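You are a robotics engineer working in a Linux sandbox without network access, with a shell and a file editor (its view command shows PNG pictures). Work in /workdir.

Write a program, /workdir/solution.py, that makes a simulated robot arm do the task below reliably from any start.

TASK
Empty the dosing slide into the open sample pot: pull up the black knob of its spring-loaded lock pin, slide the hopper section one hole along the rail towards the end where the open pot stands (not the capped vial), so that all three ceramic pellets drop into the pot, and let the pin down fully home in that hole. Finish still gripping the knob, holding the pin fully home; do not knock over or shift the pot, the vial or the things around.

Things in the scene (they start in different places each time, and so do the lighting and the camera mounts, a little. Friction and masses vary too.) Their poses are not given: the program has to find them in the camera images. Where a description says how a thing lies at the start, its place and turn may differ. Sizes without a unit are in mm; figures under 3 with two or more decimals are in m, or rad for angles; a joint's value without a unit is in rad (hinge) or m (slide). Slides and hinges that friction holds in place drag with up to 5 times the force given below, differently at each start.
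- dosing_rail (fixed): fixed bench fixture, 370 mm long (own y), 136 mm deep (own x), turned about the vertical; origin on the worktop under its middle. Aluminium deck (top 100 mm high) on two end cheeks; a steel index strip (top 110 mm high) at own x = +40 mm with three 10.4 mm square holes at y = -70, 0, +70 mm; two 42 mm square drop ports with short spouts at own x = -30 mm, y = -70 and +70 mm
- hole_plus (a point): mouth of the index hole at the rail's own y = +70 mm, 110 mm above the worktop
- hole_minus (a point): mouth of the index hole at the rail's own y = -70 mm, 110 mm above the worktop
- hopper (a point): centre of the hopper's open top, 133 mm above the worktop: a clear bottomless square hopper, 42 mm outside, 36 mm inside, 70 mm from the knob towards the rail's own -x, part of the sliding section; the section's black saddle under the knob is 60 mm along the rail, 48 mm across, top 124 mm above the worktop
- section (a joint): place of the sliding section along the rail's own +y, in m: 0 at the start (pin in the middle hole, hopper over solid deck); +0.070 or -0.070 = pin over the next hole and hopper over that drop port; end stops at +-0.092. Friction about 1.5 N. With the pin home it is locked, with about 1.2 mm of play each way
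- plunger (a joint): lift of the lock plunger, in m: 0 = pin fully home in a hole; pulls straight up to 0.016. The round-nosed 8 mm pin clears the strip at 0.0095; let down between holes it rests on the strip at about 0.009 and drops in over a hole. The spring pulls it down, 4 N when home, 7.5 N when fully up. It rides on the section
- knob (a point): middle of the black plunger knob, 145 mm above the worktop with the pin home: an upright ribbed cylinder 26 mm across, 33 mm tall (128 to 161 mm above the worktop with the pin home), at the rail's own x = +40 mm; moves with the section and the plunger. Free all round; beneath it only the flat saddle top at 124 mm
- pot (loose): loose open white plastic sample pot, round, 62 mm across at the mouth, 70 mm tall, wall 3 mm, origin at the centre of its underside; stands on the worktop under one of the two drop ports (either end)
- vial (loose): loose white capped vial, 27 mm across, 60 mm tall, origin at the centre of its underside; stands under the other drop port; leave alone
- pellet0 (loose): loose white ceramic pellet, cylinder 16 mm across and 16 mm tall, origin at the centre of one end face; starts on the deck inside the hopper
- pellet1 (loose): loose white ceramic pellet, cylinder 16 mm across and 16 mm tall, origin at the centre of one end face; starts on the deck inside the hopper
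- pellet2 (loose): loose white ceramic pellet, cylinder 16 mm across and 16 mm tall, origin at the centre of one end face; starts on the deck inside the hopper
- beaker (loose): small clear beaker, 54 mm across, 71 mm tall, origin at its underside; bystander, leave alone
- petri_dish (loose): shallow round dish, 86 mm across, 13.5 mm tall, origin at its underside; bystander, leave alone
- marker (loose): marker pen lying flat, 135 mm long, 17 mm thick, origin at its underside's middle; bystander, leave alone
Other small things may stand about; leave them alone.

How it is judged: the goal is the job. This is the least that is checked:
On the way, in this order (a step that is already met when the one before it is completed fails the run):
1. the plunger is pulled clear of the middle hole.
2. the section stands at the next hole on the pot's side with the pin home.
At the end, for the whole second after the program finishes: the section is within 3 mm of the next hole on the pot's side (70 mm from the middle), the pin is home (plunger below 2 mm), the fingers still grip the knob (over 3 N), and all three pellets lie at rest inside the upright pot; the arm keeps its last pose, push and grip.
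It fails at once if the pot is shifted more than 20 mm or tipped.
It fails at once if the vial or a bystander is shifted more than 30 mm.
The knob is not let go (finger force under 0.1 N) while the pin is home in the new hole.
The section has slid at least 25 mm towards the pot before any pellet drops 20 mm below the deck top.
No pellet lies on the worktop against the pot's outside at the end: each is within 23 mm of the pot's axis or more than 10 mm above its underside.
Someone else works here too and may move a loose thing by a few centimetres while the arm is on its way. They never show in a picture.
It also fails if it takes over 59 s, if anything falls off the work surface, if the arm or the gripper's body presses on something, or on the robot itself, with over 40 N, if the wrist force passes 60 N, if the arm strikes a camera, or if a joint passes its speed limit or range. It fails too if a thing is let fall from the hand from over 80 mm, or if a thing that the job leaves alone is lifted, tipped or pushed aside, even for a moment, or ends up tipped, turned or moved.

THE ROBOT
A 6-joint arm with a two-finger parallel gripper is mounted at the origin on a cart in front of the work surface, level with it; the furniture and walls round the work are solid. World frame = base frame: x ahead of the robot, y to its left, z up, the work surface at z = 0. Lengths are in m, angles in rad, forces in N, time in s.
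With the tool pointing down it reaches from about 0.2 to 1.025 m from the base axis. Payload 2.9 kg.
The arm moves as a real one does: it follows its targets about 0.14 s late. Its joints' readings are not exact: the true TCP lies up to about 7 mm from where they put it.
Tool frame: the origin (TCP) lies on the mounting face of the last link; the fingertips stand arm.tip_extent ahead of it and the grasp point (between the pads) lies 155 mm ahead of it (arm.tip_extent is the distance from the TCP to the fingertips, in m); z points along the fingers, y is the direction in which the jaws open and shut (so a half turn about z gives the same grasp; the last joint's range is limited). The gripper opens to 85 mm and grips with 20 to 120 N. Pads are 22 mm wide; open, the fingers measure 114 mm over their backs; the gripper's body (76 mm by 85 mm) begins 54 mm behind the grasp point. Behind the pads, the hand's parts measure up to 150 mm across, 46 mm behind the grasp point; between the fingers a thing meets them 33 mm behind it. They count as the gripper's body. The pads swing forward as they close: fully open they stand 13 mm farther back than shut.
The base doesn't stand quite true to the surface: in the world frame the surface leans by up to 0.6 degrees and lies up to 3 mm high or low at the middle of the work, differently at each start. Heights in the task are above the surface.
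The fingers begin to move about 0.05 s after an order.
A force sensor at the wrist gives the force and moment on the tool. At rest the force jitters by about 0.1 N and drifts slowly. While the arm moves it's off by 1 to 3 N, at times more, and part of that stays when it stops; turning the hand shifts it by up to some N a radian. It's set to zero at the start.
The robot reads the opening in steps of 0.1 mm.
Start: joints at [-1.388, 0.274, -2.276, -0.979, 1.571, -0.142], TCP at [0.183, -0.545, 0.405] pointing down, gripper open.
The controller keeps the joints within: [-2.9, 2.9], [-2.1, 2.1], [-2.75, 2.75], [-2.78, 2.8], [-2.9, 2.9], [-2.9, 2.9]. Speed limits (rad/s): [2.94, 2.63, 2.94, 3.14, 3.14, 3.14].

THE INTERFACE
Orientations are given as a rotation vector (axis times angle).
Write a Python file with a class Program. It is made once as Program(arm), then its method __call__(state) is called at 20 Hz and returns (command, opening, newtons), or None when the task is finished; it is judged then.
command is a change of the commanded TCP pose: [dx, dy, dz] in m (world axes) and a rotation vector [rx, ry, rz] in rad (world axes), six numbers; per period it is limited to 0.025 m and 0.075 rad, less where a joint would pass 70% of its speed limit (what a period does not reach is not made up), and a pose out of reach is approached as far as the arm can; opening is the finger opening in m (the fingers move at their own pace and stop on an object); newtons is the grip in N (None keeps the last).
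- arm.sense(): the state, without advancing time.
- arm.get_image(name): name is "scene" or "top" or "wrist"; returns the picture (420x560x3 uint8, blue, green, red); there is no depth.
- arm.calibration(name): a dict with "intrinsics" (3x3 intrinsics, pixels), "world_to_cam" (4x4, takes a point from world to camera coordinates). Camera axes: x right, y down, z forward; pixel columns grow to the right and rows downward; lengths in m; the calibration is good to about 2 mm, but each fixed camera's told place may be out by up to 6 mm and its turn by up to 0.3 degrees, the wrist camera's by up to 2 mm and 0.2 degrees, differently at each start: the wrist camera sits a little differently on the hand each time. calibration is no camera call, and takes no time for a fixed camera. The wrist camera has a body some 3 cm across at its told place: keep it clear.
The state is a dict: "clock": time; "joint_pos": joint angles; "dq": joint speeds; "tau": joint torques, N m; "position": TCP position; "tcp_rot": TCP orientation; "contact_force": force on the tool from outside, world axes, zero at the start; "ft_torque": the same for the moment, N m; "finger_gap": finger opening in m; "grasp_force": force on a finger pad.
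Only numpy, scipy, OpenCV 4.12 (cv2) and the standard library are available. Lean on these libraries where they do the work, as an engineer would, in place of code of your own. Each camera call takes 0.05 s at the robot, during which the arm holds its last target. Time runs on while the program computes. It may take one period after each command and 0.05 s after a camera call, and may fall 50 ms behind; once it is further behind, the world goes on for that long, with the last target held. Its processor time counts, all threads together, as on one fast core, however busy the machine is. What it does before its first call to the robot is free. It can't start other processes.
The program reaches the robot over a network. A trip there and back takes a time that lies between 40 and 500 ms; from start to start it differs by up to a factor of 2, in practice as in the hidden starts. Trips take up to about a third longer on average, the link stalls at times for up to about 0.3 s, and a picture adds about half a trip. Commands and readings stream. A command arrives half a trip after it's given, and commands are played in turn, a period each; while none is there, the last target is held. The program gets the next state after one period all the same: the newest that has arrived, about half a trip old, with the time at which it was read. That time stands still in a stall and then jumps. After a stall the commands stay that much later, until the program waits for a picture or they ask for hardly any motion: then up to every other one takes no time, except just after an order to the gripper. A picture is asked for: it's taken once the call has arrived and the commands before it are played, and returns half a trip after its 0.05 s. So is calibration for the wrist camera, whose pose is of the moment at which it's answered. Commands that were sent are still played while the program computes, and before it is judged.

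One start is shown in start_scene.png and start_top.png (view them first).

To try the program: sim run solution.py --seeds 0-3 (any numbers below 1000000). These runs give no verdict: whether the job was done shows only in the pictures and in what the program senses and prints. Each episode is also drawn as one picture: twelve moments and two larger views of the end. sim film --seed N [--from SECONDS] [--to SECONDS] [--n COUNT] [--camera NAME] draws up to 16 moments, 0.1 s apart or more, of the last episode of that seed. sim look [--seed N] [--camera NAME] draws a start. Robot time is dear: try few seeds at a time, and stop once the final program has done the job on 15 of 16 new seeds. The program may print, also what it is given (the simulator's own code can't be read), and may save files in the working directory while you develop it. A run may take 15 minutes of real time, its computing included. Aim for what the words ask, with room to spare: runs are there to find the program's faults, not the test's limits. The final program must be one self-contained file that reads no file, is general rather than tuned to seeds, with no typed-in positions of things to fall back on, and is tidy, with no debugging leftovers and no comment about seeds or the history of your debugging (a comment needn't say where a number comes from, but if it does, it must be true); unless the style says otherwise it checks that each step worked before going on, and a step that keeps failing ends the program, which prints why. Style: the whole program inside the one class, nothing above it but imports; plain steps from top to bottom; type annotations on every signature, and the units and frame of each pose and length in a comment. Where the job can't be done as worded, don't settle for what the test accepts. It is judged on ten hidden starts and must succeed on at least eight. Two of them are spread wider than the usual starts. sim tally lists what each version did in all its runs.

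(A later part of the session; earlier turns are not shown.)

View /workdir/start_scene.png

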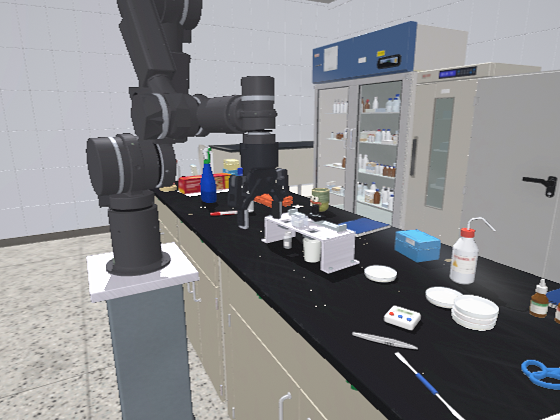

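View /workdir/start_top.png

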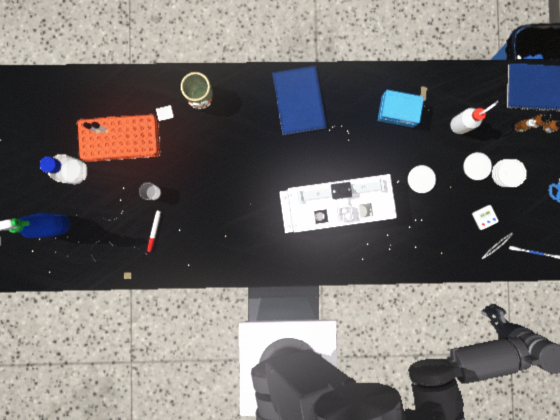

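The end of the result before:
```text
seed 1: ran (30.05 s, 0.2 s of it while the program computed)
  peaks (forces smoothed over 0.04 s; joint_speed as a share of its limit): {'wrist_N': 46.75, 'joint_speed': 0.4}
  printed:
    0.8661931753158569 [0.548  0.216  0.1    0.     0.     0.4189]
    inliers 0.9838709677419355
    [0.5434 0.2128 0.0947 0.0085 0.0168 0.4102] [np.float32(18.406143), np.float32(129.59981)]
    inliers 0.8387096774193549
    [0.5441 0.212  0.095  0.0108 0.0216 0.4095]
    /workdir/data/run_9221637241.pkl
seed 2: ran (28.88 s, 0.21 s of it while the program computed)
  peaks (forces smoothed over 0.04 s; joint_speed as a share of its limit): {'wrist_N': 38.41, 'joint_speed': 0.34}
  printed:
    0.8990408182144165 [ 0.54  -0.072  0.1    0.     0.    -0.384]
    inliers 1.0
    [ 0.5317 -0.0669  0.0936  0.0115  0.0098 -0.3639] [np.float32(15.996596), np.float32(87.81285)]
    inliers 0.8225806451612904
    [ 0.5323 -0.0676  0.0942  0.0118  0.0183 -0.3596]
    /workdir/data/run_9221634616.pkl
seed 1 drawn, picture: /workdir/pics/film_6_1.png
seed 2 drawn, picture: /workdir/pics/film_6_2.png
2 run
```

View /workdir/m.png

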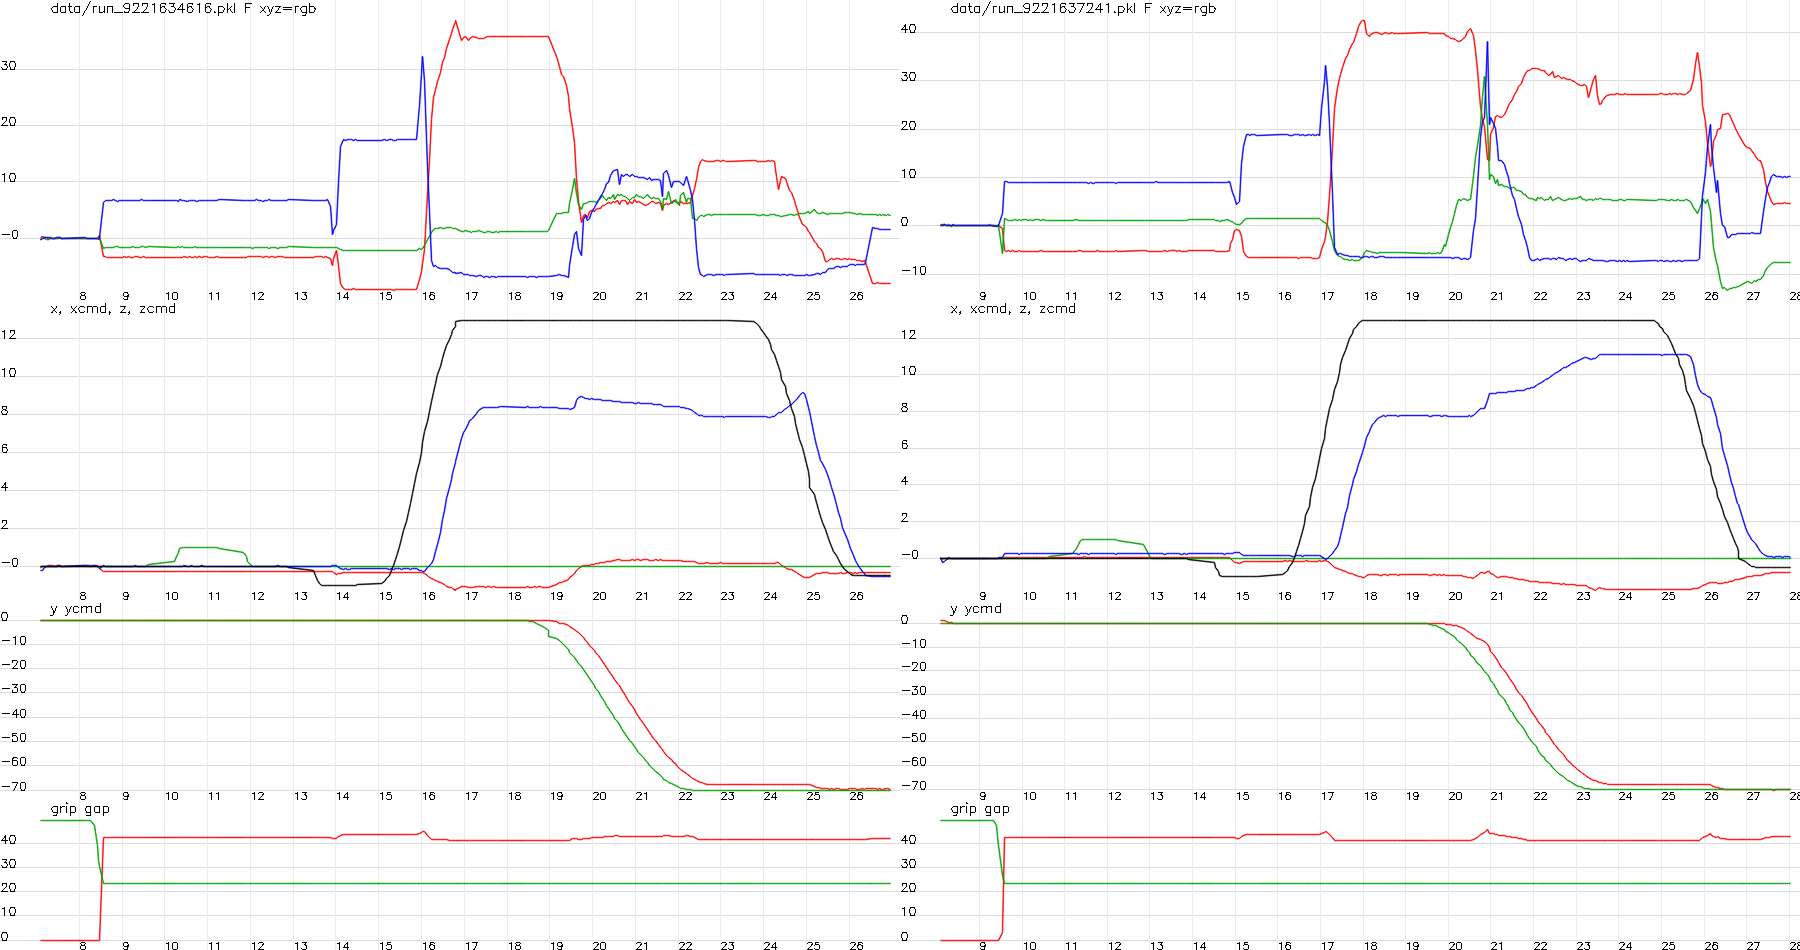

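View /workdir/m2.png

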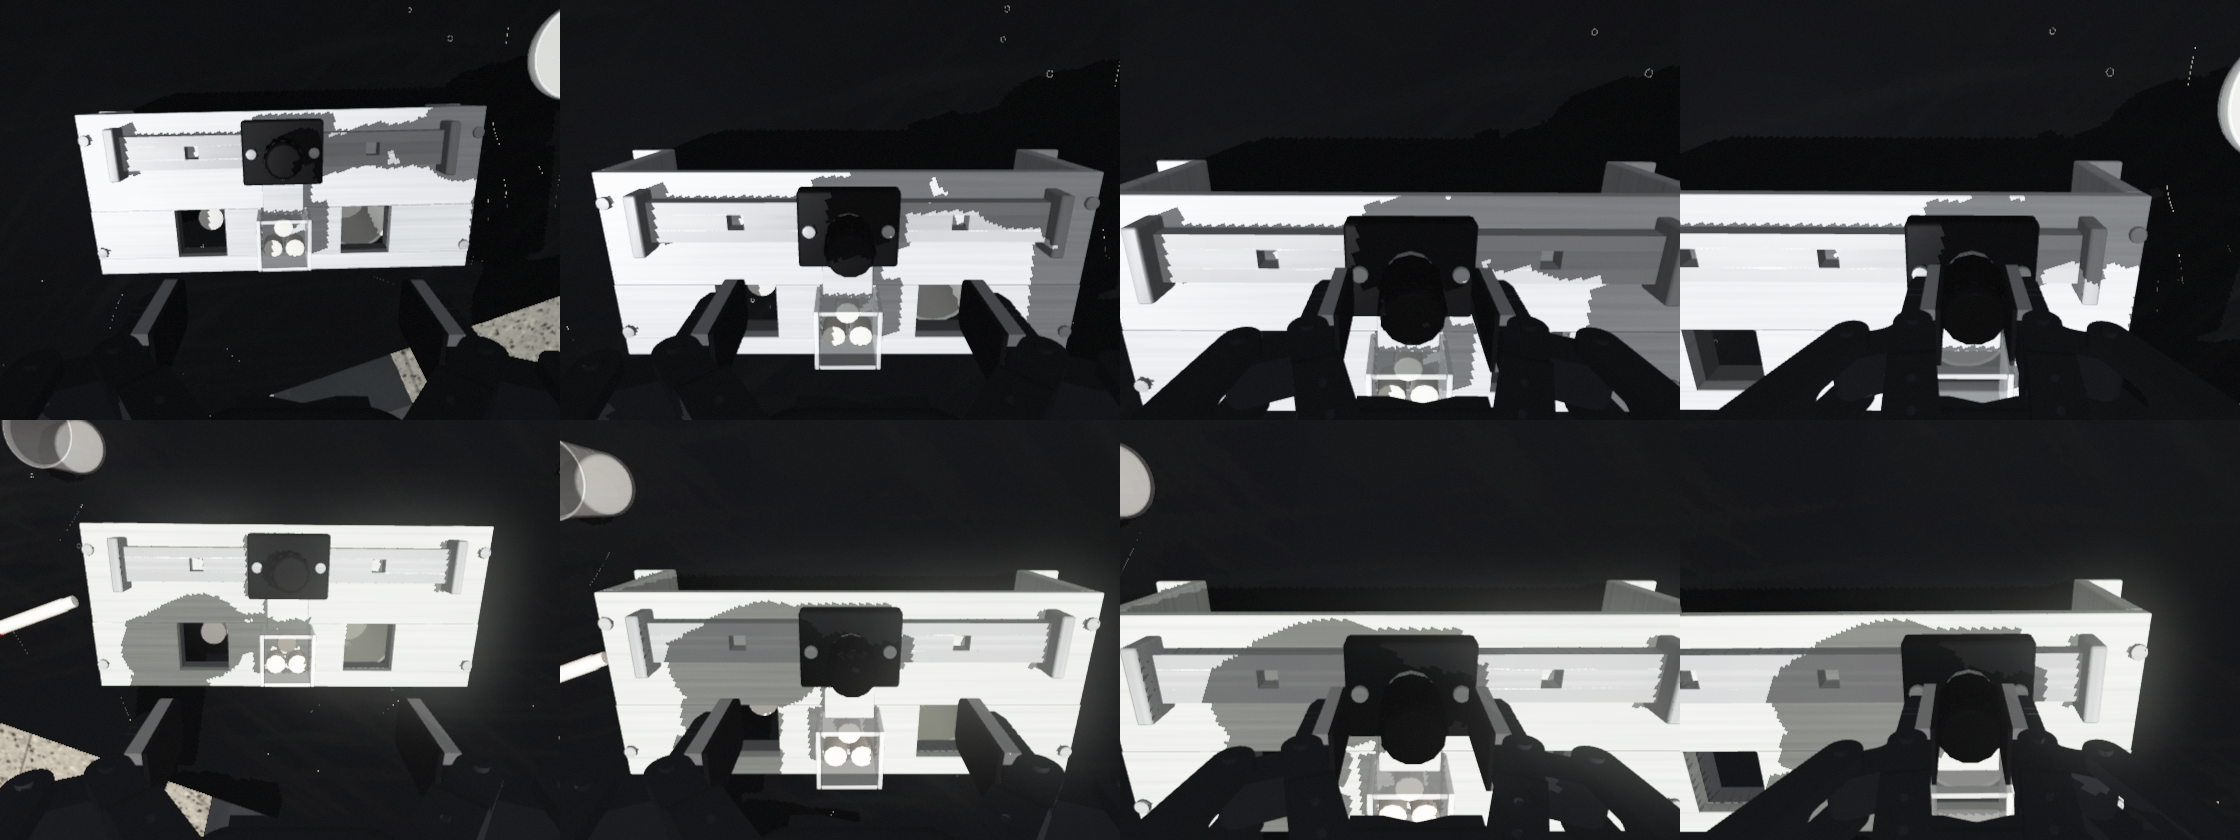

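```bash
cd /workdir; cat > dev/dump.py <<'E'
import pickle,sys,numpy as np
from scipy.spatial.transform import Rotation as R
np.set_printoptions(precision=1,suppress=True,linewidth=220,floatmode='fixed',sign=' ')
L=pickle.load(open(sys.argv[1],'rb')); S=L['st'][:-1]; A=L['axes']; a,b,k=map(float,sys.argv[2:5])
i0=[i for i,(s,o) in enumerate(S) if o[1]<0.04][0]; s0=S[i0][0]
C=np.cumsum([o[0][:3] for s,o in S],0)@A*1e3; C-=C[i0]
f=lambda v:' '.join('%6.1f'%x for x in v)
for i,(s,o) in enumerate(S):
    if a<=s['clock']<=b and i%k==0:
        print('%.2f'%s['clock'],'c',f(C[i]),'|p',f((s['position']-s0['position'])@A*1e3),'|r',f((R.from_rotvec(s['tcp_rot'])*R.from_rotvec(s0['tcp_rot']).inv()).as_rotvec()@A*1e3),'|F',f((s['contact_force']-L['zero'])@A),'|q',f((s['joint_pos']-s0['joint_pos'])[:5]*1e3),'|t',f((s['tau']-s0['tau'])[:5]))
E
python3 dev/dump.py data/run_9221634616.pkl 5.5 27 3
```

```text
5.83 c   -1.9    0.0   49.7 |p   -2.0    0.3   49.8 |r   -1.3   -3.7   -4.0 |F    0.2    0.0   -0.0 |q    0.9 -140.2   19.1  155.6   -1.4 |t   -4.7  -89.1   40.4   -0.0   -0.0
5.97 c   -1.6    0.0   43.5 |p   -2.1    0.3   50.5 |r   -1.1   -4.8   -4.0 |F   -0.1    0.1   -0.1 |q    0.9 -141.3   19.0  155.6   -1.4 |t   -4.7  -78.0   40.7   -0.0   -0.0
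6.12 c   -1.2    0.0   33.4 |p   -2.0    0.3   51.4 |r   -1.0   -7.5   -3.9 |F    0.1    0.1   -0.2 |q    0.9 -142.1   19.0  153.6   -1.4 |t   -4.7  -38.0   37.7   -0.7   -0.0
6.25 c   -0.8    0.0   21.5 |p   -1.4    0.3   53.4 |r   -0.2  -16.6   -3.7 |F    0.4   -0.4    0.1 |q    0.8 -141.4   19.0  143.9   -1.3 |t   -4.9   63.9   26.9   -0.8   -0.0
6.41 c   -0.4    0.0   10.5 |p    0.6    0.5   46.7 |r    0.2  -19.7   -2.9 |F    0.2   -0.2    0.1 |q    0.8 -118.9   19.1  118.3   -1.1 |t   -5.5   53.4   -1.0   -0.8   -0.0
6.58 c   -0.1    0.0    2.8 |p    0.3    0.5   28.2 |r   -0.3   -7.0   -1.7 |F    0.7   -0.1   -0.7 |q    0.8  -75.9   11.2   80.1   -0.7 |t   -6.4   19.1    4.0   -1.1   -0.0
6.73 c    0.0    0.0    0.0 |p   -0.4    0.4   15.2 |r   -0.4   -1.4   -0.6 |F    0.9    0.5   -0.7 |q    0.8  -43.2    4.5   46.2   -0.4 |t   -7.4   17.0    4.2   -0.5   -0.0
6.88 c    0.0    0.0    0.0 |p   -0.2    0.5    5.6 |r   -0.2    0.3    0.3 |F    0.7    0.1    0.2 |q    0.9  -16.6    1.8   18.7   -0.1 |t   -8.5    3.4    2.1   -0.0   -0.0
7.03 c    0.0    0.0    0.0 |p   -0.0    0.1    0.3 |r   -0.1    1.5   -0.0 |F    0.1   -0.0   -0.2 |q    0.1   -2.0    0.4    3.8   -0.0 |t   -3.8   -6.0    2.1    0.2   -0.0
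7.18 c    0.0    0.0    0.0 |p    0.0    0.0   -0.1 |r   -0.0    0.3   -0.0 |F    0.1   -0.1    0.2 |q    0.0    0.0    0.1    0.4    0.0 |t   -3.5    2.8    1.4    0.1   -0.0
7.33 c    0.0    0.0    0.0 |p    0.0   -0.0    0.0 |r    0.0   -0.0   -0.0 |F   -0.0   -0.1    0.0 |q   -0.0    0.0    0.1    0.0    0.0 |t   -2.2    1.0    0.9   -0.0   -0.0
7.47 c    0.0    0.0    0.0 |p    0.0   -0.0    0.0 |r   -0.0   -0.0   -0.0 |F   -0.1   -0.1    0.0 |q   -0.0    0.0    0.0    0.0   -0.0 |t   -1.0    0.4    0.4   -0.0   -0.0
8.14 c    0.0    0.0    0.0 |p    0.0    0.0    0.0 |r    0.0   -0.1   -0.0 |F   -0.1   -0.0    0.0 |q    0.0   -0.0    0.1   -0.0    0.0 |t    4.8   -1.6   -1.9    0.1   -0.0
8.28 c    0.0    0.0    0.0 |p    0.0    0.0   -0.0 |r    0.0    0.0   -0.0 |F    0.0   -0.2   -0.0 |q   -0.0    0.0    0.1    0.0    0.0 |t    6.0   -2.0   -2.4    0.2   -0.0
8.46 c    0.0    0.0    0.0 |p   -0.1    0.0   -0.1 |r   -0.0    0.2    0.0 |F    0.4    0.0   -0.2 |q    0.0    0.0   -0.2   -0.0    0.0 |t    7.6   -2.5   -0.3    0.2    0.0
8.61 c    0.0    0.0    0.0 |p   -0.3   -0.0   -0.0 |r    0.5   -0.2   -0.0 |F   -3.4   -1.7    6.7 |q   -0.0   -0.0   -0.9   -1.1    0.5 |t    8.1   -2.7    0.4    2.0   -0.3
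8.75 c    0.0    0.0    0.0 |p   -0.3    0.0   -0.0 |r    0.5   -0.2   -0.0 |F   -3.5   -1.6    6.7 |q    0.0   -0.0   -0.8   -1.1    0.5 |t    8.1   -2.7    0.5    2.0   -0.3
8.90 c    0.0    0.0    0.0 |p   -0.3    0.0   -0.0 |r    0.5   -0.3   -0.0 |F   -3.4   -1.6    6.6 |q   -0.0   -0.0   -0.8   -1.1    0.5 |t    8.1   -2.7    0.5    2.0   -0.3
9.07 c    0.0    0.0    0.0 |p   -0.3    0.0    0.0 |r    0.5   -0.3   -0.0 |F   -3.4   -1.7    6.7 |q    0.0   -0.0   -0.8   -1.1    0.5 |t    8.1   -2.7    0.5    2.0   -0.3
9.21 c    0.0    0.0    0.0 |p   -0.3   -0.0   -0.0 |r    0.5   -0.2   -0.0 |F   -3.4   -1.7    6.7 |q   -0.0   -0.0   -0.8   -1.1    0.5 |t    8.1   -2.7    0.4    2.0   -0.3
9.36 c    0.0    0.0    0.0 |p   -0.3   -0.0   -0.0 |r    0.5   -0.2   -0.0 |F   -3.3   -1.7    6.7 |q   -0.0   -0.0   -0.8   -1.1    0.5 |t    8.1   -2.7    0.5    2.0   -0.3
9.50 c    0.0    0.0    0.0 |p   -0.3    0.0   -0.0 |r    0.5   -0.2   -0.0 |F   -3.3   -1.5    6.6 |q   -0.0   -0.0   -0.8   -1.1    0.5 |t    8.1   -2.7    0.4    2.0   -0.3
10.22 c    0.2    0.0    0.0 |p   -0.3    0.0   -0.0 |r    0.5   -0.2   -0.0 |F   -3.4   -1.6    6.6 |q    0.0   -0.0   -0.8   -1.1    0.5 |t    8.1   -2.7    0.5    2.0   -0.3
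10.34 c    0.9   -0.0    0.0 |p   -0.3    0.0   -0.0 |r    0.5   -0.2   -0.0 |F   -3.5   -1.7    6.8 |q   -0.0   -0.0   -0.8   -1.1    0.5 |t    8.1   -2.7    0.4    2.0   -0.3
10.53 c    1.0   -0.0    0.0 |p   -0.3    0.0   -0.0 |r    0.5   -0.2    0.0 |F   -3.4   -1.6    6.5 |q   -0.0    0.0   -0.8   -1.1    0.5 |t    7.9   -0.8    3.0    2.6   -0.3
10.67 c    1.0   -0.0    0.0 |p   -0.3    0.0   -0.0 |r    0.6   -0.2   -0.0 |F   -3.4   -1.6    6.6 |q    0.0   -0.0   -0.8   -1.1    0.6 |t    7.6    3.1    8.9    4.3   -0.3
10.82 c    1.0   -0.0    0.0 |p   -0.3    0.0   -0.0 |r    0.5   -0.2   -0.0 |F   -3.3   -1.7    6.7 |q    0.0   -0.0   -0.8   -1.1    0.5 |t    7.6    4.0   10.8    5.1   -0.3
10.97 c    1.0   -0.0    0.0 |p   -0.3    0.0   -0.0 |r    0.5   -0.2    0.0 |F   -3.3   -1.7    6.8 |q    0.0   -0.0   -0.8   -1.1    0.5 |t    7.6    4.0   11.0    5.2   -0.3
11.09 c    1.0   -0.0    0.0 |p   -0.3   -0.0   -0.0 |r    0.5   -0.2   -0.0 |F   -3.4   -1.6    6.7 |q   -0.0   -0.0   -0.8   -1.1    0.5 |t    7.6    4.0   11.1    5.2   -0.3
11.28 c    0.9   -0.0    0.0 |p   -0.3   -0.0    0.0 |r    0.5   -0.3   -0.0 |F   -3.5   -1.6    6.8 |q   -0.0   -0.0   -0.8   -1.1    0.5 |t    7.6    4.0   11.1    5.2   -0.3
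11.94 c    0.2    0.0    0.0 |p   -0.3   -0.0   -0.0 |r    0.5   -0.2   -0.0 |F   -3.4   -1.7    6.7 |q   -0.0   -0.0   -0.8   -1.1    0.5 |t    7.6    4.0   11.1    5.2   -0.3
12.10 c    0.0    0.0    0.0 |p   -0.3    0.0   -0.0 |r    0.5   -0.2   -0.0 |F   -3.3   -1.7    6.7 |q   -0.0   -0.0   -0.8   -1.1    0.5 |t    7.6    3.5   10.5    5.1   -0.3
12.25 c    0.0    0.0    0.0 |p   -0.3    0.0   -0.0 |r    0.5   -0.2    0.0 |F   -3.3   -1.6    6.7 |q   -0.0   -0.0   -0.8   -1.1    0.5 |t    8.0   -0.2    5.2    3.7   -0.3
12.39 c    0.0    0.0    0.0 |p   -0.3    0.0   -0.0 |r    0.6   -0.2   -0.0 |F   -3.4   -1.7    6.7 |q   -0.0   -0.0   -0.8   -1.1    0.5 |t    8.1   -2.6    1.1    2.3   -0.3
12.53 c    0.0    0.0    0.0 |p   -0.3   -0.0    0.0 |r    0.5   -0.3   -0.0 |F   -3.3   -1.7    6.7 |q   -0.0   -0.0   -0.8   -1.1    0.5 |t    8.1   -2.7    0.6    2.0   -0.3
12.71 c    0.0    0.0    0.0 |p   -0.3    0.0   -0.0 |r    0.5   -0.2   -0.0 |F   -3.3   -1.7    6.7 |q    0.0   -0.0   -0.8   -1.1    0.5 |t    8.1   -2.7    0.5    2.0   -0.3
12.85 c    0.0    0.0    0.0 |p   -0.3    0.0    0.0 |r    0.5   -0.3    0.0 |F   -3.4   -1.7    6.7 |q    0.0   -0.0   -0.8   -1.1    0.5 |t    8.1   -2.7    0.5    2.0   -0.3
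13.52 c    0.0    0.0   -0.5 |p   -0.3   -0.0   -0.0 |r    0.5   -0.2   -0.0 |F   -3.3   -1.7    6.7 |q   -0.0   -0.0   -0.8   -1.1    0.5 |t    8.1   -2.7    0.5    2.0   -0.3
13.66 c    0.0    0.0   -1.0 |p   -0.3   -0.0   -0.0 |r    0.5   -0.2   -0.0 |F   -3.4   -1.6    6.7 |q   -0.0   -0.0   -0.8   -1.1    0.5 |t    8.1   -2.5    0.4    1.9   -0.3
13.81 c    0.0    0.0   -1.0 |p   -0.3    0.0   -0.0 |r    0.5   -0.2    0.0 |F   -3.4   -1.6    6.8 |q    0.0    0.0   -0.8   -1.1    0.5 |t    8.1    8.2    0.0    0.4   -0.3
13.95 c    0.0    0.0   -1.0 |p   -0.3    0.0    0.1 |r    0.5   -0.6    0.0 |F   -3.7   -1.6    1.3 |q    0.0    0.0   -1.1   -1.7    0.5 |t    8.6   24.4    2.1   -0.9   -0.4
14.12 c    0.0    0.0   -1.0 |p   -0.4   -0.0   -0.1 |r    0.6   -1.7   -0.0 |F   -8.1   -2.1   16.3 |q   -0.0    1.2   -1.4   -4.4    0.5 |t    9.5   18.3    3.5    2.3   -0.5
14.27 c    0.0    0.0   -1.0 |p   -0.3    0.0   -0.1 |r    0.6   -1.9   -0.0 |F   -9.2   -2.2   17.5 |q   -0.0    1.4   -1.4   -4.7    0.5 |t    9.5   20.8    3.4    2.2   -0.5
14.42 c    0.0    0.0   -1.0 |p   -0.3    0.0   -0.1 |r    0.6   -1.9   -0.0 |F   -9.0   -2.2   17.4 |q    0.0    1.4   -1.4   -4.7    0.5 |t    9.5   20.8    3.4    2.2   -0.5
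15.07 c    0.0    0.0   -0.9 |p   -0.3   -0.0   -0.1 |r    0.7   -1.9   -0.0 |F   -9.1   -2.2   17.4 |q   -0.0    1.4   -1.4   -4.7    0.5 |t    9.5   20.8    3.4    2.2   -0.5
15.24 c    0.0    0.0   -0.5 |p   -0.3    0.0   -0.2 |r    0.6   -1.8   -0.0 |F   -9.1   -2.2   17.5 |q    0.0    1.4   -1.4   -4.7    0.5 |t    9.5   20.8    3.4    2.2   -0.5
15.38 c    0.0    0.0    0.3 |p   -0.3   -0.0   -0.1 |r    0.6   -1.9   -0.0 |F   -9.2   -2.1   17.4 |q   -0.0    1.4   -1.4   -4.7    0.5 |t    9.5   18.7    3.5    2.5   -0.5
15.53 c    0.0    0.0    1.5 |p   -0.3    0.0   -0.1 |r    0.7   -1.9    0.0 |F   -9.2   -2.2   17.5 |q    0.0    1.4   -1.4   -4.7    0.5 |t    9.5    8.7    3.9    4.2   -0.5
15.69 c    0.0    0.0    2.8 |p   -0.4    0.0   -0.1 |r    0.6   -1.9    0.0 |F   -9.1   -2.2   17.5 |q   -0.0    1.4   -1.4   -4.7    0.5 |t    9.5  -11.8    4.9    8.0   -0.5
15.83 c    0.0    0.0    4.4 |p   -0.3    0.0   -0.1 |r    0.6   -1.9   -0.0 |F   -9.1   -2.2   17.5 |q    0.0    1.4   -1.4   -4.7    0.5 |t    9.5  -37.6    6.1   13.1   -0.5
15.99 c    0.0    0.0    6.0 |p   -0.3    0.0   -0.2 |r    0.6   -1.2    0.0 |F   -6.0   -2.1   29.2 |q    0.0    1.3   -1.3   -3.8    0.5 |t    9.5  -73.0    7.9   18.2   -0.5
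16.14 c    0.0    0.0    7.6 |p   -0.5   -0.0   -0.1 |r    0.5    0.8   -0.0 |F    7.7   -0.3   12.8 |q   -0.0   -0.7   -1.2    0.3    0.5 |t    9.5  -75.5    9.7   17.4   -0.5
16.28 c    0.0    0.0    9.2 |p   -0.7   -0.0    0.4 |r    0.3    3.2   -0.0 |F   25.0    1.5   -5.0 |q   -0.0   -3.7   -1.1    5.7    0.5 |t    9.5  -86.5   11.8   16.8   -0.5
16.43 c    0.0    0.0   10.5 |p   -0.9   -0.1    1.8 |r    0.3    3.2   -0.1 |F   29.5    1.9   -5.3 |q   -0.0   -8.0   -1.1   10.1    0.6 |t    9.5  -83.6   14.2   17.9   -0.5
16.59 c    0.0    0.0   11.7 |p   -1.1   -0.1    3.6 |r    0.3    3.0   -0.1 |F   33.8    1.9   -5.5 |q   -0.0  -13.2   -1.0   15.1    0.5 |t    9.5  -81.4   16.8   18.7   -0.5
16.73 c    0.0    0.0   12.5 |p   -1.2   -0.1    4.9 |r    0.3    2.9   -0.1 |F   37.1    1.7   -6.0 |q   -0.1  -17.1   -1.0   18.9    0.5 |t    9.5  -80.5   18.8   19.4   -0.5
16.79 c    0.0    0.0   12.9 |p   -1.3   -0.1    5.5 |r    0.3    2.8   -0.1 |F   38.8    1.7   -6.2 |q   -0.0  -18.9   -0.9   20.7    0.5 |t    9.5  -80.1   19.2   19.8   -0.5
17.02 c    0.0    0.0   13.0 |p   -1.1   -0.1    7.2 |r    0.3    2.9   -0.1 |F   35.8    1.3   -6.5 |q   -0.1  -23.7    0.1   26.7    0.5 |t    9.5  -78.8   17.6   18.8   -0.5
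17.18 c    0.0    0.0   13.0 |p   -1.1   -0.1    7.8 |r    0.3    2.9   -0.1 |F   35.8    1.0   -6.7 |q   -0.1  -25.3    0.3   28.5    0.5 |t    9.5  -81.3   17.6   18.9   -0.5
17.34 c    0.0    0.0   13.0 |p   -1.1   -0.1    8.2 |r    0.3    3.0   -0.1 |F   35.6    1.3   -6.7 |q   -0.1  -26.6    0.5   30.1    0.5 |t    9.5  -79.5   17.5   18.8   -0.5
17.49 c    0.0    0.0   13.0 |p   -1.1   -0.1    8.4 |r    0.3    2.9   -0.1 |F   35.7    1.1   -6.9 |q   -0.1  -27.2    0.6   30.6    0.5 |t    9.5  -79.9   17.7   18.8   -0.5
17.64 c    0.0    0.0   13.0 |p   -1.1   -0.1    8.4 |r    0.3    2.9   -0.1 |F   35.8    1.1   -6.9 |q   -0.1  -27.2    0.6   30.6    0.5 |t    9.5  -80.1   17.7   18.9   -0.5
17.77 c    0.0    0.0   13.0 |p   -1.1   -0.1    8.4 |r    0.3    3.0   -0.1 |F   35.9    1.1   -6.9 |q   -0.1  -27.2    0.6   30.7    0.5 |t    9.5  -80.1   17.7   18.9   -0.5
18.48 c   -0.0   -0.2   13.0 |p   -1.1   -0.1    8.4 |r    0.3    2.9   -0.1 |F   35.8    1.2   -7.0 |q   -0.1  -27.2    0.6   30.6    0.5 |t    9.5  -80.1   17.7   18.9   -0.5
18.63 c    0.0   -1.0   13.0 |p   -1.1   -0.1    8.4 |r    0.3    2.9   -0.1 |F   35.9    1.2   -6.9 |q   -0.1  -27.2    0.6   30.6    0.5 |t    9.4  -80.1   17.6   18.8   -0.5
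18.78 c    0.0   -2.2   13.0 |p   -1.1   -0.1    8.4 |r    0.3    2.9   -0.1 |F   35.9    1.1   -6.9 |q   -0.1  -27.2    0.6   30.6    0.5 |t    6.9  -80.6   17.1   18.7   -0.5
18.93 c    0.0   -3.8   13.0 |p   -1.1   -0.1    8.4 |r    0.3    2.9    0.1 |F   35.9    1.1   -6.8 |q   -0.1  -27.2    0.6   30.6    0.5 |t    0.9  -81.8   15.7   18.4   -0.5
18.97 c    0.0   -5.9   13.0 |p   -1.1   -0.1    8.4 |r    0.3    3.0    1.2 |F   35.8    1.3   -6.9 |q   -0.1  -27.2    0.6   30.7    0.5 |t   -1.0  -82.2   15.2   18.3   -0.5
19.23 c    0.0   -8.4   13.0 |p   -0.9   -1.2    8.3 |r    0.4    3.0    2.5 |F   30.5    4.3   -6.6 |q   -2.1  -27.1    0.5   30.7    0.6 |t   -2.4  -85.6   10.9   17.2   -0.5
19.38 c    0.0  -11.2   13.0 |p   -0.7   -2.0    8.3 |r    0.5    3.1    2.7 |F   27.1    4.6   -6.9 |q   -3.5  -27.2    0.5   30.7    0.6 |t   -5.6  -87.7    8.4   16.6   -0.6
19.52 c    0.0  -14.4   13.0 |p   -0.5   -3.4    8.3 |r    2.1    3.2    3.1 |F   19.7    8.7   -1.5 |q   -6.0  -27.2    0.4   30.8    2.2 |t   -7.9  -91.2    4.2   15.6   -1.7
19.68 c    0.0  -17.9   13.0 |p   -0.1   -5.3    8.9 |r    3.3    2.3    3.6 |F    6.5    6.0   -1.8 |q   -9.6  -28.4    0.2   30.9    3.3 |t   -9.1  -79.2   -1.1   14.3   -2.1
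19.83 c    0.0  -21.6   13.0 |p    0.0   -8.2    8.9 |r    3.4    2.9    3.6 |F    4.2    6.2    3.9 |q  -14.7  -29.0   -0.8   31.2    3.3 |t   -8.8  -80.9   -1.8   12.1   -2.2
19.98 c    0.0  -25.5   13.0 |p    0.1  -11.3    8.8 |r    3.4    3.4    3.7 |F    5.0    6.5    4.5 |q  -20.1  -29.8   -2.2   31.2    3.2 |t   -8.8  -79.6   -2.5   10.5   -2.2
20.13 c    0.0  -29.5   13.0 |p    0.1  -14.7    8.8 |r    3.5    3.9    3.6 |F    5.2    6.7    6.7 |q  -26.1  -30.6   -3.6   31.2    3.2 |t   -9.0  -78.2   -3.5    8.8   -2.2
20.27 c    0.0  -33.6   13.0 |p    0.2  -18.2    8.7 |r    3.7    4.5    3.6 |F    5.8    7.1    8.6 |q  -32.1  -31.4   -5.0   31.2    3.3 |t   -9.0  -76.7   -4.4    7.1   -2.3
20.43 c    0.0  -37.7   13.0 |p    0.3  -22.0    8.7 |r    3.8    5.0    3.7 |F    6.2    7.0   11.1 |q  -38.8  -32.3   -6.6   31.1    3.2 |t   -9.1  -75.2   -5.4    5.3   -2.4
20.58 c   -0.0  -41.8   13.0 |p    0.4  -26.2    8.7 |r    3.9    5.6    3.7 |F    6.7    7.7   12.3 |q  -46.2  -33.1   -8.2   31.1    3.3 |t   -9.2  -73.7   -6.4    3.8   -2.4
20.72 c    0.0  -45.8   13.0 |p    0.3  -29.8    8.7 |r    4.1    5.4    3.7 |F    6.8    7.3   11.0 |q  -52.6  -33.6   -9.9   29.8    3.3 |t   -9.1  -75.1   -5.4    4.5   -2.5
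20.87 c    0.0  -49.7   13.0 |p    0.3  -33.9    8.6 |r    4.2    5.5    3.7 |F    6.5    6.7   11.0 |q  -59.8  -34.2  -11.6   28.9    3.3 |t   -9.1  -74.9   -5.5    4.3   -2.6
21.03 c    0.0  -53.3   13.0 |p    0.3  -38.5    8.6 |r    4.4    5.6    3.7 |F    6.4    7.8   11.0 |q  -67.8  -34.8  -13.4   27.9    3.3 |t   -9.0  -75.0   -5.4    4.3   -2.6
21.18 c   -0.0  -56.7   13.0 |p    0.3  -42.5    8.6 |r    4.6    5.6    3.6 |F    6.0    7.0   10.8 |q  -75.0  -35.4  -14.9   27.1    3.3 |t   -8.9  -75.0   -5.3    4.2   -2.7
21.33 c   -0.0  -59.7   13.0 |p    0.3  -46.4    8.6 |r    4.7    5.7    3.6 |F    6.2    7.3   10.8 |q  -81.8  -35.9  -16.3   26.4    3.3 |t   -8.8  -75.0   -5.2    4.1   -2.8
21.47 c   -0.0  -62.5   13.0 |p    0.3  -49.7    8.6 |r    4.8    5.7    3.6 |F    6.2    7.0   10.4 |q  -87.6  -36.3  -17.5   25.7    3.3 |t   -8.7  -75.1   -5.1    4.1   -2.8
21.62 c   -0.0  -64.8   13.0 |p    0.3  -53.3    8.5 |r    4.9    5.9    3.6 |F    4.9    5.3    7.5 |q  -94.1  -36.7  -18.7   25.2    3.2 |t   -8.6  -75.3   -4.8    3.8   -2.9
21.77 c   -0.0  -66.8   13.0 |p    0.3  -56.4    8.4 |r    5.1    6.2    3.8 |F    6.0    8.4   11.1 |q  -99.6  -37.1  -19.6   25.2    3.3 |t   -9.2  -74.3   -5.3    2.9   -2.9
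21.93 c   -0.0  -68.3   13.0 |p    0.3  -59.3    8.4 |r    5.2    6.0    3.8 |F    6.4    6.9   10.1 |q -104.6  -37.3  -20.6   24.3    3.3 |t   -8.4  -75.7   -4.3    3.9   -3.0
22.06 c   -0.0  -69.3   13.0 |p    0.3  -61.5    8.4 |r    5.4    6.1    3.8 |F    6.4    7.5    9.8 |q -108.5  -37.5  -21.2   24.0    3.3 |t   -8.6  -75.4   -4.6    3.7   -3.0
22.21 c   -0.0  -69.9   13.0 |p    0.3  -63.6    8.3 |r    5.4    6.3    3.8 |F    6.1    7.0   10.5 |q -112.3  -37.7  -21.8   23.9    3.3 |t   -8.3  -75.3   -4.7    3.3   -3.0
22.38 c   -0.0  -70.0   13.0 |p    0.2  -65.6    8.1 |r    5.4    6.9    3.6 |F    8.9    3.4    3.1 |q -115.9  -37.8  -22.4   24.0    3.2 |t   -6.2  -77.0   -4.1    2.9   -3.1
22.52 c   -0.0  -70.0   13.0 |p    0.1  -66.8    7.9 |r    5.5    7.4    3.4 |F   13.6    4.1   -6.4 |q -118.1  -37.7  -22.9   24.0    3.2 |t   -6.1  -77.7   -3.1    2.6   -3.1
22.68 c   -0.0  -70.0   13.0 |p    0.2  -67.6    7.9 |r    5.6    7.5    3.3 |F   13.5    4.2   -6.6 |q -119.4  -37.7  -23.0   24.0    3.2 |t   -6.0  -78.1   -3.4    2.5   -3.1
22.83 c   -0.0  -70.0   13.0 |p    0.2  -67.8    7.9 |r    5.6    7.6    3.4 |F   13.6    4.1   -6.6 |q -119.7  -37.7  -23.1   24.0    3.2 |t   -6.5  -78.2   -3.5    2.4   -3.1
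22.98 c   -0.0  -70.0   13.0 |p    0.2  -67.8    7.9 |r    5.6    7.5    3.4 |F   13.7    4.3   -6.5 |q -119.7  -37.8  -23.0   24.0    3.3 |t   -6.5  -78.2   -3.5    2.4   -3.1
23.12 c   -0.0  -70.0   13.0 |p    0.2  -67.8    7.9 |r    5.6    7.5    3.4 |F   13.7    4.1   -6.5 |q -119.7  -37.7  -23.0   24.0    3.2 |t   -6.5  -78.2   -3.5    2.4   -3.1
23.80 c   -0.0  -70.0   12.9 |p    0.2  -67.8    7.9 |r    5.6    7.6    3.5 |F   13.8    4.2   -6.4 |q -119.7  -37.7  -23.1   24.0    3.2 |t   -6.5  -78.2   -3.5    2.5   -3.1
23.93 c   -0.0  -70.0   12.5 |p    0.2  -67.8    7.9 |r    5.6    7.5    3.4 |F   13.7    4.1   -6.5 |q -119.8  -37.8  -23.1   24.0    3.2 |t   -6.5  -78.1   -3.5    2.4   -3.1
24.10 c   -0.0  -70.0   11.9 |p    0.2  -67.8    7.9 |r    5.6    7.6    3.4 |F   13.7    4.1   -6.5 |q -119.7  -37.7  -23.1   24.1    3.2 |t   -6.5  -74.5   -3.7    1.9   -3.1
24.24 c   -0.0  -70.0   11.2 |p    0.2  -67.8    7.9 |r    5.6    7.5    3.4 |F   13.7    4.2   -6.4 |q -119.7  -37.8  -23.0   24.0    3.2 |t   -6.5  -65.8   -4.2    0.3   -3.1
24.40 c   -0.0  -70.0   10.2 |p    0.1  -67.8    8.1 |r    5.5    6.4    3.4 |F   10.3    3.9   -6.6 |q -119.7  -37.7  -23.4   22.6    3.2 |t   -6.5  -50.1   -2.2    0.3   -3.1
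24.52 c   -0.0  -70.0    9.1 |p   -0.1  -67.8    8.3 |r    5.4    5.2    3.4 |F   10.0    4.0   -6.6 |q -119.7  -37.7  -24.2   20.5    3.2 |t   -6.5  -34.8   -1.4    0.5   -3.1
24.71 c   -0.0  -70.0    7.9 |p   -0.3  -67.8    8.7 |r    5.3    3.4    3.4 |F    6.6    3.9   -6.6 |q -119.7  -37.7  -24.9   18.0    3.2 |t   -6.5   -9.7    0.2   -0.4   -3.1
24.84 c   -0.0  -70.0    6.7 |p   -0.4  -67.7    9.0 |r    5.2    1.7    3.4 |F    3.6    4.3   -6.7 |q -119.7  -37.7  -25.7   15.5    3.2 |t   -6.5   14.5    1.8   -1.1   -3.1
24.99 c   -0.0  -70.0    5.4 |p   -0.6  -67.7    8.8 |r    5.2    0.4    3.4 |F    1.9    4.5   -6.5 |q -119.7  -36.4  -26.6   12.0    3.2 |t   -9.8   20.6    3.4   -1.5   -3.8
25.06 c   -0.0  -70.0    4.2 |p   -0.6  -67.8    8.2 |r    5.2    0.5    3.2 |F    0.9    4.4   -6.7 |q -119.9  -34.6  -26.8   10.1    3.2 |t   -9.4   16.6    3.4   -1.6   -4.6
25.27 c   -0.0  -70.0    3.0 |p   -0.4  -69.2    6.0 |r    2.9    1.1    1.2 |F   -1.6    4.3   -6.4 |q -122.0  -28.4  -27.2    3.9    0.9 |t   -7.1   11.1    4.5   -2.0   -5.5
25.45 c   -0.0  -70.0    1.9 |p   -0.3  -69.6    5.1 |r    1.7    1.0    0.6 |F   -4.1    4.4   -6.1 |q -122.6  -25.5  -27.6    0.6   -0.3 |t   -7.5   16.7    5.0   -2.7   -5.5
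25.58 c   -0.0  -70.0    1.0 |p   -0.4  -69.6    4.2 |r    1.7    0.9    0.6 |F   -3.6    4.4   -5.4 |q -122.6  -22.7  -28.0   -2.9   -0.2 |t   -7.7   14.8    5.3   -2.5   -5.5
25.75 c   -0.0  -70.0    0.3 |p   -0.4  -69.6    2.8 |r    1.7    1.0    0.6 |F   -3.7    4.3   -5.1 |q -122.7  -18.6  -28.5   -7.2   -0.3 |t   -7.7   13.3    5.0   -2.5   -5.5
25.89 c   -0.0  -70.0   -0.2 |p   -0.4  -69.6    1.8 |r    1.8    1.0    0.6 |F   -3.7    4.5   -5.1 |q -122.7  -15.6  -28.8  -10.6   -0.2 |t   -7.7   13.2    5.0   -2.5   -5.5
26.03 c   -0.0  -70.0   -0.4 |p   -0.4  -69.6    0.9 |r    1.7    1.0    0.6 |F   -3.8    4.6   -4.7 |q -122.7  -12.9  -29.1  -13.5   -0.3 |t   -7.7   13.0    4.9   -2.4   -5.5
26.18 c   -0.0  -70.0   -0.5 |p   -0.4  -69.6    0.2 |r    1.8    1.0    0.6 |F   -3.9    4.2   -4.7 |q -122.7  -10.8  -29.3  -15.9   -0.2 |t   -7.7   12.6    4.9   -2.4   -5.5
26.35 c   -0.0  -70.0   -0.5 |p   -0.3  -69.6   -0.4 |r    1.7    0.9    0.5 |F   -4.1    4.3   -4.7 |q -122.7   -8.9  -29.5  -18.0   -0.3 |t   -7.7   12.3    4.9   -2.4   -5.5
26.37 c   -0.0  -70.0   -0.5 |p   -0.4  -69.6   -0.5 |r    1.7    1.0    0.6 |F   -4.3    4.2   -4.3 |q -122.7   -8.7  -29.5  -18.2   -0.3 |t   -7.7   12.6    4.8   -2.4   -5.5
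26.65 c   -0.0  -70.0   -0.5 |p   -0.3  -69.6   -0.6 |r    1.7    0.3    0.5 |F   -8.0    4.1    1.6 |q -122.7   -8.0  -29.7  -19.8   -0.3 |t   -7.7   15.3    5.0   -1.7   -5.5
26.77 c   -0.0  -70.0   -0.5 |p   -0.3  -69.6   -0.6 |r    1.7    0.3    0.6 |F   -8.0    4.1    1.5 |q -122.7   -8.0  -29.7  -19.8   -0.3 |t   -7.7   15.3    5.0   -1.7   -5.5
26.95 c   -0.0  -70.0   -0.5 |p   -0.3  -69.6   -0.5 |r    1.7    0.3    0.6 |F   -8.1    4.1    1.5 |q -122.7   -8.0  -29.7  -19.8   -0.3 |t   -7.7   15.3    5.0   -1.7   -5.5
```

```bash
cd /workdir; cat > dev/kin.py <<'E'
import pickle,glob,numpy as np
from scipy.spatial.transform import Rotation as R
from scipy.optimize import least_squares
np.set_printoptions(precision=4,suppress=True,linewidth=200)
S=[s for f in glob.glob('data/run_*') for s,o in pickle.load(open(f,'rb'))['st']]
Q=np.array([s['joint_pos'] for s in S]);P=np.array([s['position'] for s in S]);Rm=R.from_rotvec([s['tcp_rot'] for s in S])
# planar model
import itertools
a2=Q[:,1];a3=Q[:,1]-Q[:,2];a4=Q[:,1]-Q[:,2]+Q[:,3]
print('pitch sum',a4.min(),a4.max())
c,s=np.cos(Q[:,0]),np.sin(Q[:,0])
r=P[:,0]*c+P[:,1]*s; t=-P[:,0]*s+P[:,1]*c; z=P[:,2]
print('t',t.min(),t.max(),np.polyfit(Q[:,4]-np.pi/2,t,1))
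n=len(r);o=np.ones(n);O=np.zeros(n)
A=np.vstack([np.column_stack([o,O]+[f for a in(a2,a3,a4) for f in(np.sin(a),np.cos(a))]),np.column_stack([O,o]+[f for a in(a2,a3,a4) for f in(np.cos(a),-np.sin(a))])])
x=np.linalg.lstsq(A,np.r_[r,z],rcond=None)[0];print(x,abs(A@x-np.r_[r,z]).max())
for f in sorted(glob.glob('data/run_*')):
    print(f)
    for s,o in pickle.load(open(f,'rb'))['st'][10:150:4]: print('%.2f'%s['clock'],np.round(s['joint_pos'][:4],2),np.round(s['dq'][:5],3),np.round(s['tau'][:5],1))
E
python3 dev/kin.py
```

```text
pitch sum 1.5581506780903376 1.5953930263178995
t 0.08151787587162905 0.08257635815345413 [0.0535 0.0815]
[0.0001 0.3215 0.458  0.     0.3667 0.     0.2405 0.0535] 6.45153910588947e-06
data/run_9221634616.pkl
0.97 [-1.38  0.27 -2.29 -0.98] [ 0.164 -0.118 -0.183 -0.061  0.001] [  34.4 -130.9  -17.1  -12.9   -0. ]
1.18 [-1.32  0.23 -2.35 -1.  ] [ 0.393 -0.256 -0.338 -0.085  0.001] [  34.3 -106.1   -5.5  -13.     0. ]
1.38 [-1.22  0.17 -2.42 -1.02] [ 0.614 -0.298 -0.364 -0.068 -0.   ] [ 39.7 -96.8  -2.3 -12.7   0.1]
1.57 [-1.07  0.11 -2.48 -1.02] [ 0.843 -0.258 -0.267 -0.011  0.   ] [ 40.3 -71.2   6.7 -12.5   0.1]
1.76 [-0.9   0.07 -2.52 -1.02] [ 0.976 -0.131 -0.086  0.001 -0.   ] [ 35.2 -48.   12.7  -5.4   0.1]
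1.97 [-0.7   0.07 -2.52 -1.02] [0.965 0.001 0.066 0.078 0.002] [24.4 14.6 56.8 -0.3  0. ]
2.17 [-0.51  0.08 -2.48 -1.  ] [ 0.782  0.182  0.28   0.086 -0.001] [13.5 50.8 43.8  0.5 -0.1]
2.36 [-0.39  0.12 -2.42 -0.98] [ 0.546  0.193  0.276  0.091 -0.002] [ 7.8 21.  39.4  0.2 -0.1]
2.58 [-0.3   0.15 -2.37 -0.97] [ 0.246  0.117  0.171  0.072 -0.   ] [ 1.1 16.2 35.9  0.6 -0.2]
2.77 [-0.28  0.17 -2.35 -0.96] [0.014 0.051 0.042 0.022 0.001] [ 9.2  2.7 31.5 -0.  -0.3]
2.98 [-0.28  0.17 -2.35 -0.95] [-0.001  0.009  0.01   0.006  0.001] [ 9.8 15.  39.3 -0.  -0.4]
3.17 [-0.28  0.18 -2.35 -0.95] [-0.     0.006  0.006  0.001  0.002] [11.5 15.2 37.9  0.  -0.5]
3.88 [-0.28  0.18 -2.35 -0.95] [ 0.     0.001 -0.     0.001  0.003] [19.  15.5 38.5  0.  -1. ]
4.07 [-0.28  0.18 -2.35 -0.95] [ 0.002  0.075  0.005 -0.008 -0.001] [ 13.9  64.3  38.7 -14.1  -0.8]
4.27 [-0.28  0.23 -2.34 -1.  ] [ 0.001  0.384  0.035 -0.319  0.001] [  0.8  74.1  39.7 -13.9   1. ]
4.47 [-0.28  0.32 -2.33 -1.07] [ 0.001  0.46   0.075 -0.338  0.029] [-14.5  12.3  37.9 -13.3   2.2]
4.65 [-0.28  0.39 -2.32 -1.12] [-0.016  0.265  0.06  -0.185  0.031] [-18.6 -44.3  32.2 -12.8   2.4]
4.88 [-0.29  0.41 -2.31 -1.13] [-0.018 -0.    -0.001 -0.017  0.009] [-15.6 -38.2  33.  -12.4   2.3]
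5.07 [-0.29  0.41 -2.31 -1.14] [-0.006  0.001 -0.003 -0.003  0.003] [-15.8 -54.3  33.4 -12.7   2.3]
5.28 [-0.29  0.41 -2.31 -1.14] [-0.004  0.    -0.003 -0.001  0.   ] [-16.1 -68.3  33.8 -12.7   2.3]
5.97 [-0.29  0.4  -2.31 -1.14] [ 0.002 -0.013 -0.     0.    -0.003] [-16.2 -93.9  35.3 -12.8   2.3]
6.18 [-0.29  0.4  -2.31 -1.14] [-0.001 -0.003  0.    -0.071  0.004] [-16.4  -8.2  28.5 -13.5   2.3]
6.38 [-0.29  0.42 -2.31 -1.17] [ 0.001  0.207 -0.    -0.189  0.003] [-16.9  44.6  -1.6 -13.5   2.3]
6.58 [-0.29  0.47 -2.32 -1.21] [-0.001  0.237 -0.066 -0.221  0.004] [-17.9   3.1  -1.4 -13.8   2.3]
6.78 [-0.29  0.51 -2.33 -1.26] [ 0.001  0.188 -0.019 -0.195  0.003] [-19.3  -2.9  -2.4 -13.    2.3]
6.98 [-0.29  0.54 -2.33 -1.28] [-0.004  0.083 -0.009 -0.083  0.002] [-15.6 -20.8  -3.3 -12.5   2.3]
7.18 [-0.29  0.55 -2.33 -1.29] [ 0.001  0.004  0.002 -0.007  0.002] [-15.  -13.1  -4.1 -12.6   2.3]
7.38 [-0.29  0.55 -2.33 -1.29] [ 0.002  0.    -0.001 -0.001  0.   ] [-13.4 -15.2  -4.7 -12.7   2.3]
7.58 [-0.29  0.55 -2.33 -1.29] [ 0.001 -0.001 -0.002  0.     0.001] [-11.6 -15.9  -5.5 -12.7   2.3]
8.28 [-0.29  0.55 -2.33 -1.29] [ 0.002 -0.002 -0.002 -0.     0.   ] [ -5.6 -17.9  -7.8 -12.6   2.3]
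8.47 [-0.29  0.55 -2.33 -1.29] [ 0.     0.001 -0.012  0.002  0.   ] [ -3.8 -18.5  -4.8 -12.5   2.3]
8.71 [-0.29  0.55 -2.33 -1.29] [ 0.    -0.     0.003 -0.001 -0.   ] [ -3.4 -18.6  -5.  -10.7   1.9]
8.90 [-0.29  0.55 -2.33 -1.29] [-0.001  0.    -0.001  0.001 -0.001] [ -3.4 -18.6  -5.  -10.7   2. ]
9.10 [-0.29  0.55 -2.33 -1.29] [-0.003  0.001 -0.003 -0.002 -0.001] [ -3.4 -18.6  -5.  -10.7   2. ]
9.29 [-0.29  0.55 -2.33 -1.29] [-0.003  0.001  0.001  0.001 -0.003] [ -3.4 -18.6  -5.  -10.7   2. ]
data/run_9221637241.pkl
0.93 [-1.38  0.27 -2.29 -0.98] [ 0.089 -0.095 -0.164 -0.065  0.   ] [  28.2 -127.6  -16.4  -12.9    0. ]
1.12 [-1.35  0.23 -2.34 -1.  ] [ 0.225 -0.24  -0.333 -0.1    0.002] [  27.  -111.1   -7.9  -13.1    0. ]
1.33 [-1.29  0.17 -2.42 -1.02] [ 0.364 -0.324 -0.431 -0.105 -0.001] [  31.9 -110.4   -9.2  -12.9    0.1]
1.53 [-1.2   0.1  -2.51 -1.04] [ 0.548 -0.397 -0.459 -0.064  0.   ] [  37.1 -101.4   -4.3  -12.6    0.1]
1.69 [-1.1   0.04 -2.58 -1.04] [ 0.679 -0.394 -0.391  0.001 -0.001] [ 39.1 -81.3   2.4 -12.4   0.1]
1.93 [-0.91 -0.05 -2.65 -1.04] [ 0.992 -0.328 -0.24   0.074  0.002] [ 44.1 -51.5   8.3   1.1   0.2]
2.13 [-0.68 -0.09 -2.68 -1.03] [ 1.159 -0.083 -0.016  0.058  0.001] [ 38.3 -13.3  14.4  -0.1   0.2]
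2.33 [-0.44 -0.09 -2.67 -1.02] [ 1.155  0.136  0.186  0.009 -0.001] [ 27.3 104.2  60.2  -0.1   0.2]
2.52 [-0.24 -0.04 -2.62 -1.02] [0.97  0.348 0.361 0.024 0.001] [24.1 68.4 50.5  0.3  0.1]
2.73 [-0.07  0.04 -2.53 -1.01] [ 0.776  0.397  0.475  0.08  -0.001] [14.5 42.8 47.4  0.5  0.1]
2.92 [ 0.07  0.11 -2.43 -0.99] [ 0.551  0.354  0.476  0.126 -0.002] [12.  25.3 42.4  0.5  0.1]
3.12 [ 0.16  0.18 -2.35 -0.96] [0.358 0.268 0.396 0.123 0.001] [10.7 11.3 37.5  0.3  0. ]
3.33 [ 0.21  0.22 -2.28 -0.94] [ 0.189  0.181  0.27   0.116 -0.002] [ 8.4 14.1 37.6  0.3  0. ]
3.53 [ 0.23  0.25 -2.24 -0.92] [ 0.032  0.065  0.072  0.032 -0.002] [  9.6 -12.1  28.2  -0.1   0.1]
3.73 [ 0.23  0.25 -2.24 -0.92] [-0.    -0.     0.006  0.009  0.003] [14.4  9.7 40.8 -0.1  0.1]
3.93 [ 0.23  0.25 -2.24 -0.92] [-0.003  0.006  0.008  0.    -0.001] [16.7 10.5 38.6  0.   0.1]
4.66 [ 0.24  0.25 -2.24 -0.92] [-0.    -0.002 -0.001 -0.001  0.002] [15.7 10.1 39.4  0.   0.1]
4.86 [ 0.24  0.25 -2.24 -0.92] [ 0.001  0.012  0.004 -0.001  0.   ] [16.1 24.5 40.3 -2.   0.2]
5.06 [ 0.24  0.28 -2.23 -0.93] [ 0.012  0.252  0.063 -0.205  0.001] [ 15.8  72.5  44.  -13.4   0.8]
5.26 [ 0.24  0.35 -2.21 -0.98] [ 0.013  0.389  0.113 -0.218  0.001] [ 16.   21.   40.9 -13.5   1.9]
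5.45 [ 0.24  0.42 -2.19 -1.01] [ 0.011  0.306  0.109 -0.159  0.03 ] [ 16.  -10.9  36.9 -13.4   2.5]
5.67 [ 0.24  0.46 -2.17 -1.04] [ 0.002  0.071  0.032 -0.042  0.006] [ 15.8 -41.8  31.2 -12.7   2.2]
5.86 [ 0.24  0.46 -2.17 -1.04] [-0.003  0.001 -0.001 -0.005  0.003] [ 15.6 -32.4  34.5 -12.7   2.3]
6.03 [ 0.24  0.46 -2.17 -1.04] [-0.    -0.002 -0.001 -0.004  0.001] [ 15.5 -39.1  34.8 -12.7   2.3]
6.83 [ 0.24  0.46 -2.17 -1.04] [ 0.003 -0.001  0.    -0.001 -0.002] [ 14.8 -65.4  36.3 -12.7   2.3]
7.03 [ 0.24  0.46 -2.17 -1.04] [-0.002 -0.    -0.    -0.006 -0.001] [ 14.6 -66.6  36.2 -12.8   2.3]
7.23 [ 0.24  0.46 -2.17 -1.05] [ 0.     0.033  0.002 -0.101  0.003] [ 12.8  33.3  22.8 -13.3   2.3]
7.42 [ 0.24  0.49 -2.17 -1.08] [ 0.004  0.192 -0.028 -0.182  0.004] [  8.7  19.4  -7.6 -13.3   2.3]
7.62 [ 0.24  0.53 -2.18 -1.12] [-0.002  0.193 -0.054 -0.207  0.004] [  1.6  -0.    2.4 -13.5   2.3]
7.83 [ 0.24  0.56 -2.19 -1.16] [-0.001  0.146 -0.023 -0.159  0.001] [ -7.3  -9.2  -0.8 -13.    2.3]
7.99 [ 0.24  0.58 -2.19 -1.18] [-0.001  0.076 -0.011 -0.076  0.   ] [-15.1 -19.9  -0.7 -12.6   2.3]
8.22 [ 0.24  0.58 -2.19 -1.18] [-0.011  0.001  0.001 -0.008  0.001] [-15.9 -14.8  -1.6 -12.6   2.3]
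8.42 [ 0.24  0.58 -2.19 -1.18] [-0.003  0.002 -0.002  0.001 -0.002] [-15.8 -15.8  -2.2 -12.7   2.2]
9.18 [ 0.24  0.58 -2.19 -1.18] [ 0.  0.  0.  0. -0.] [-16.1 -15.8  -4.5 -12.6   2.2]
9.39 [ 0.24  0.58 -2.19 -1.18] [-0.001  0.     0.001  0.002  0.001] [-16.1 -15.8  -5.1 -12.5   2.2]
```

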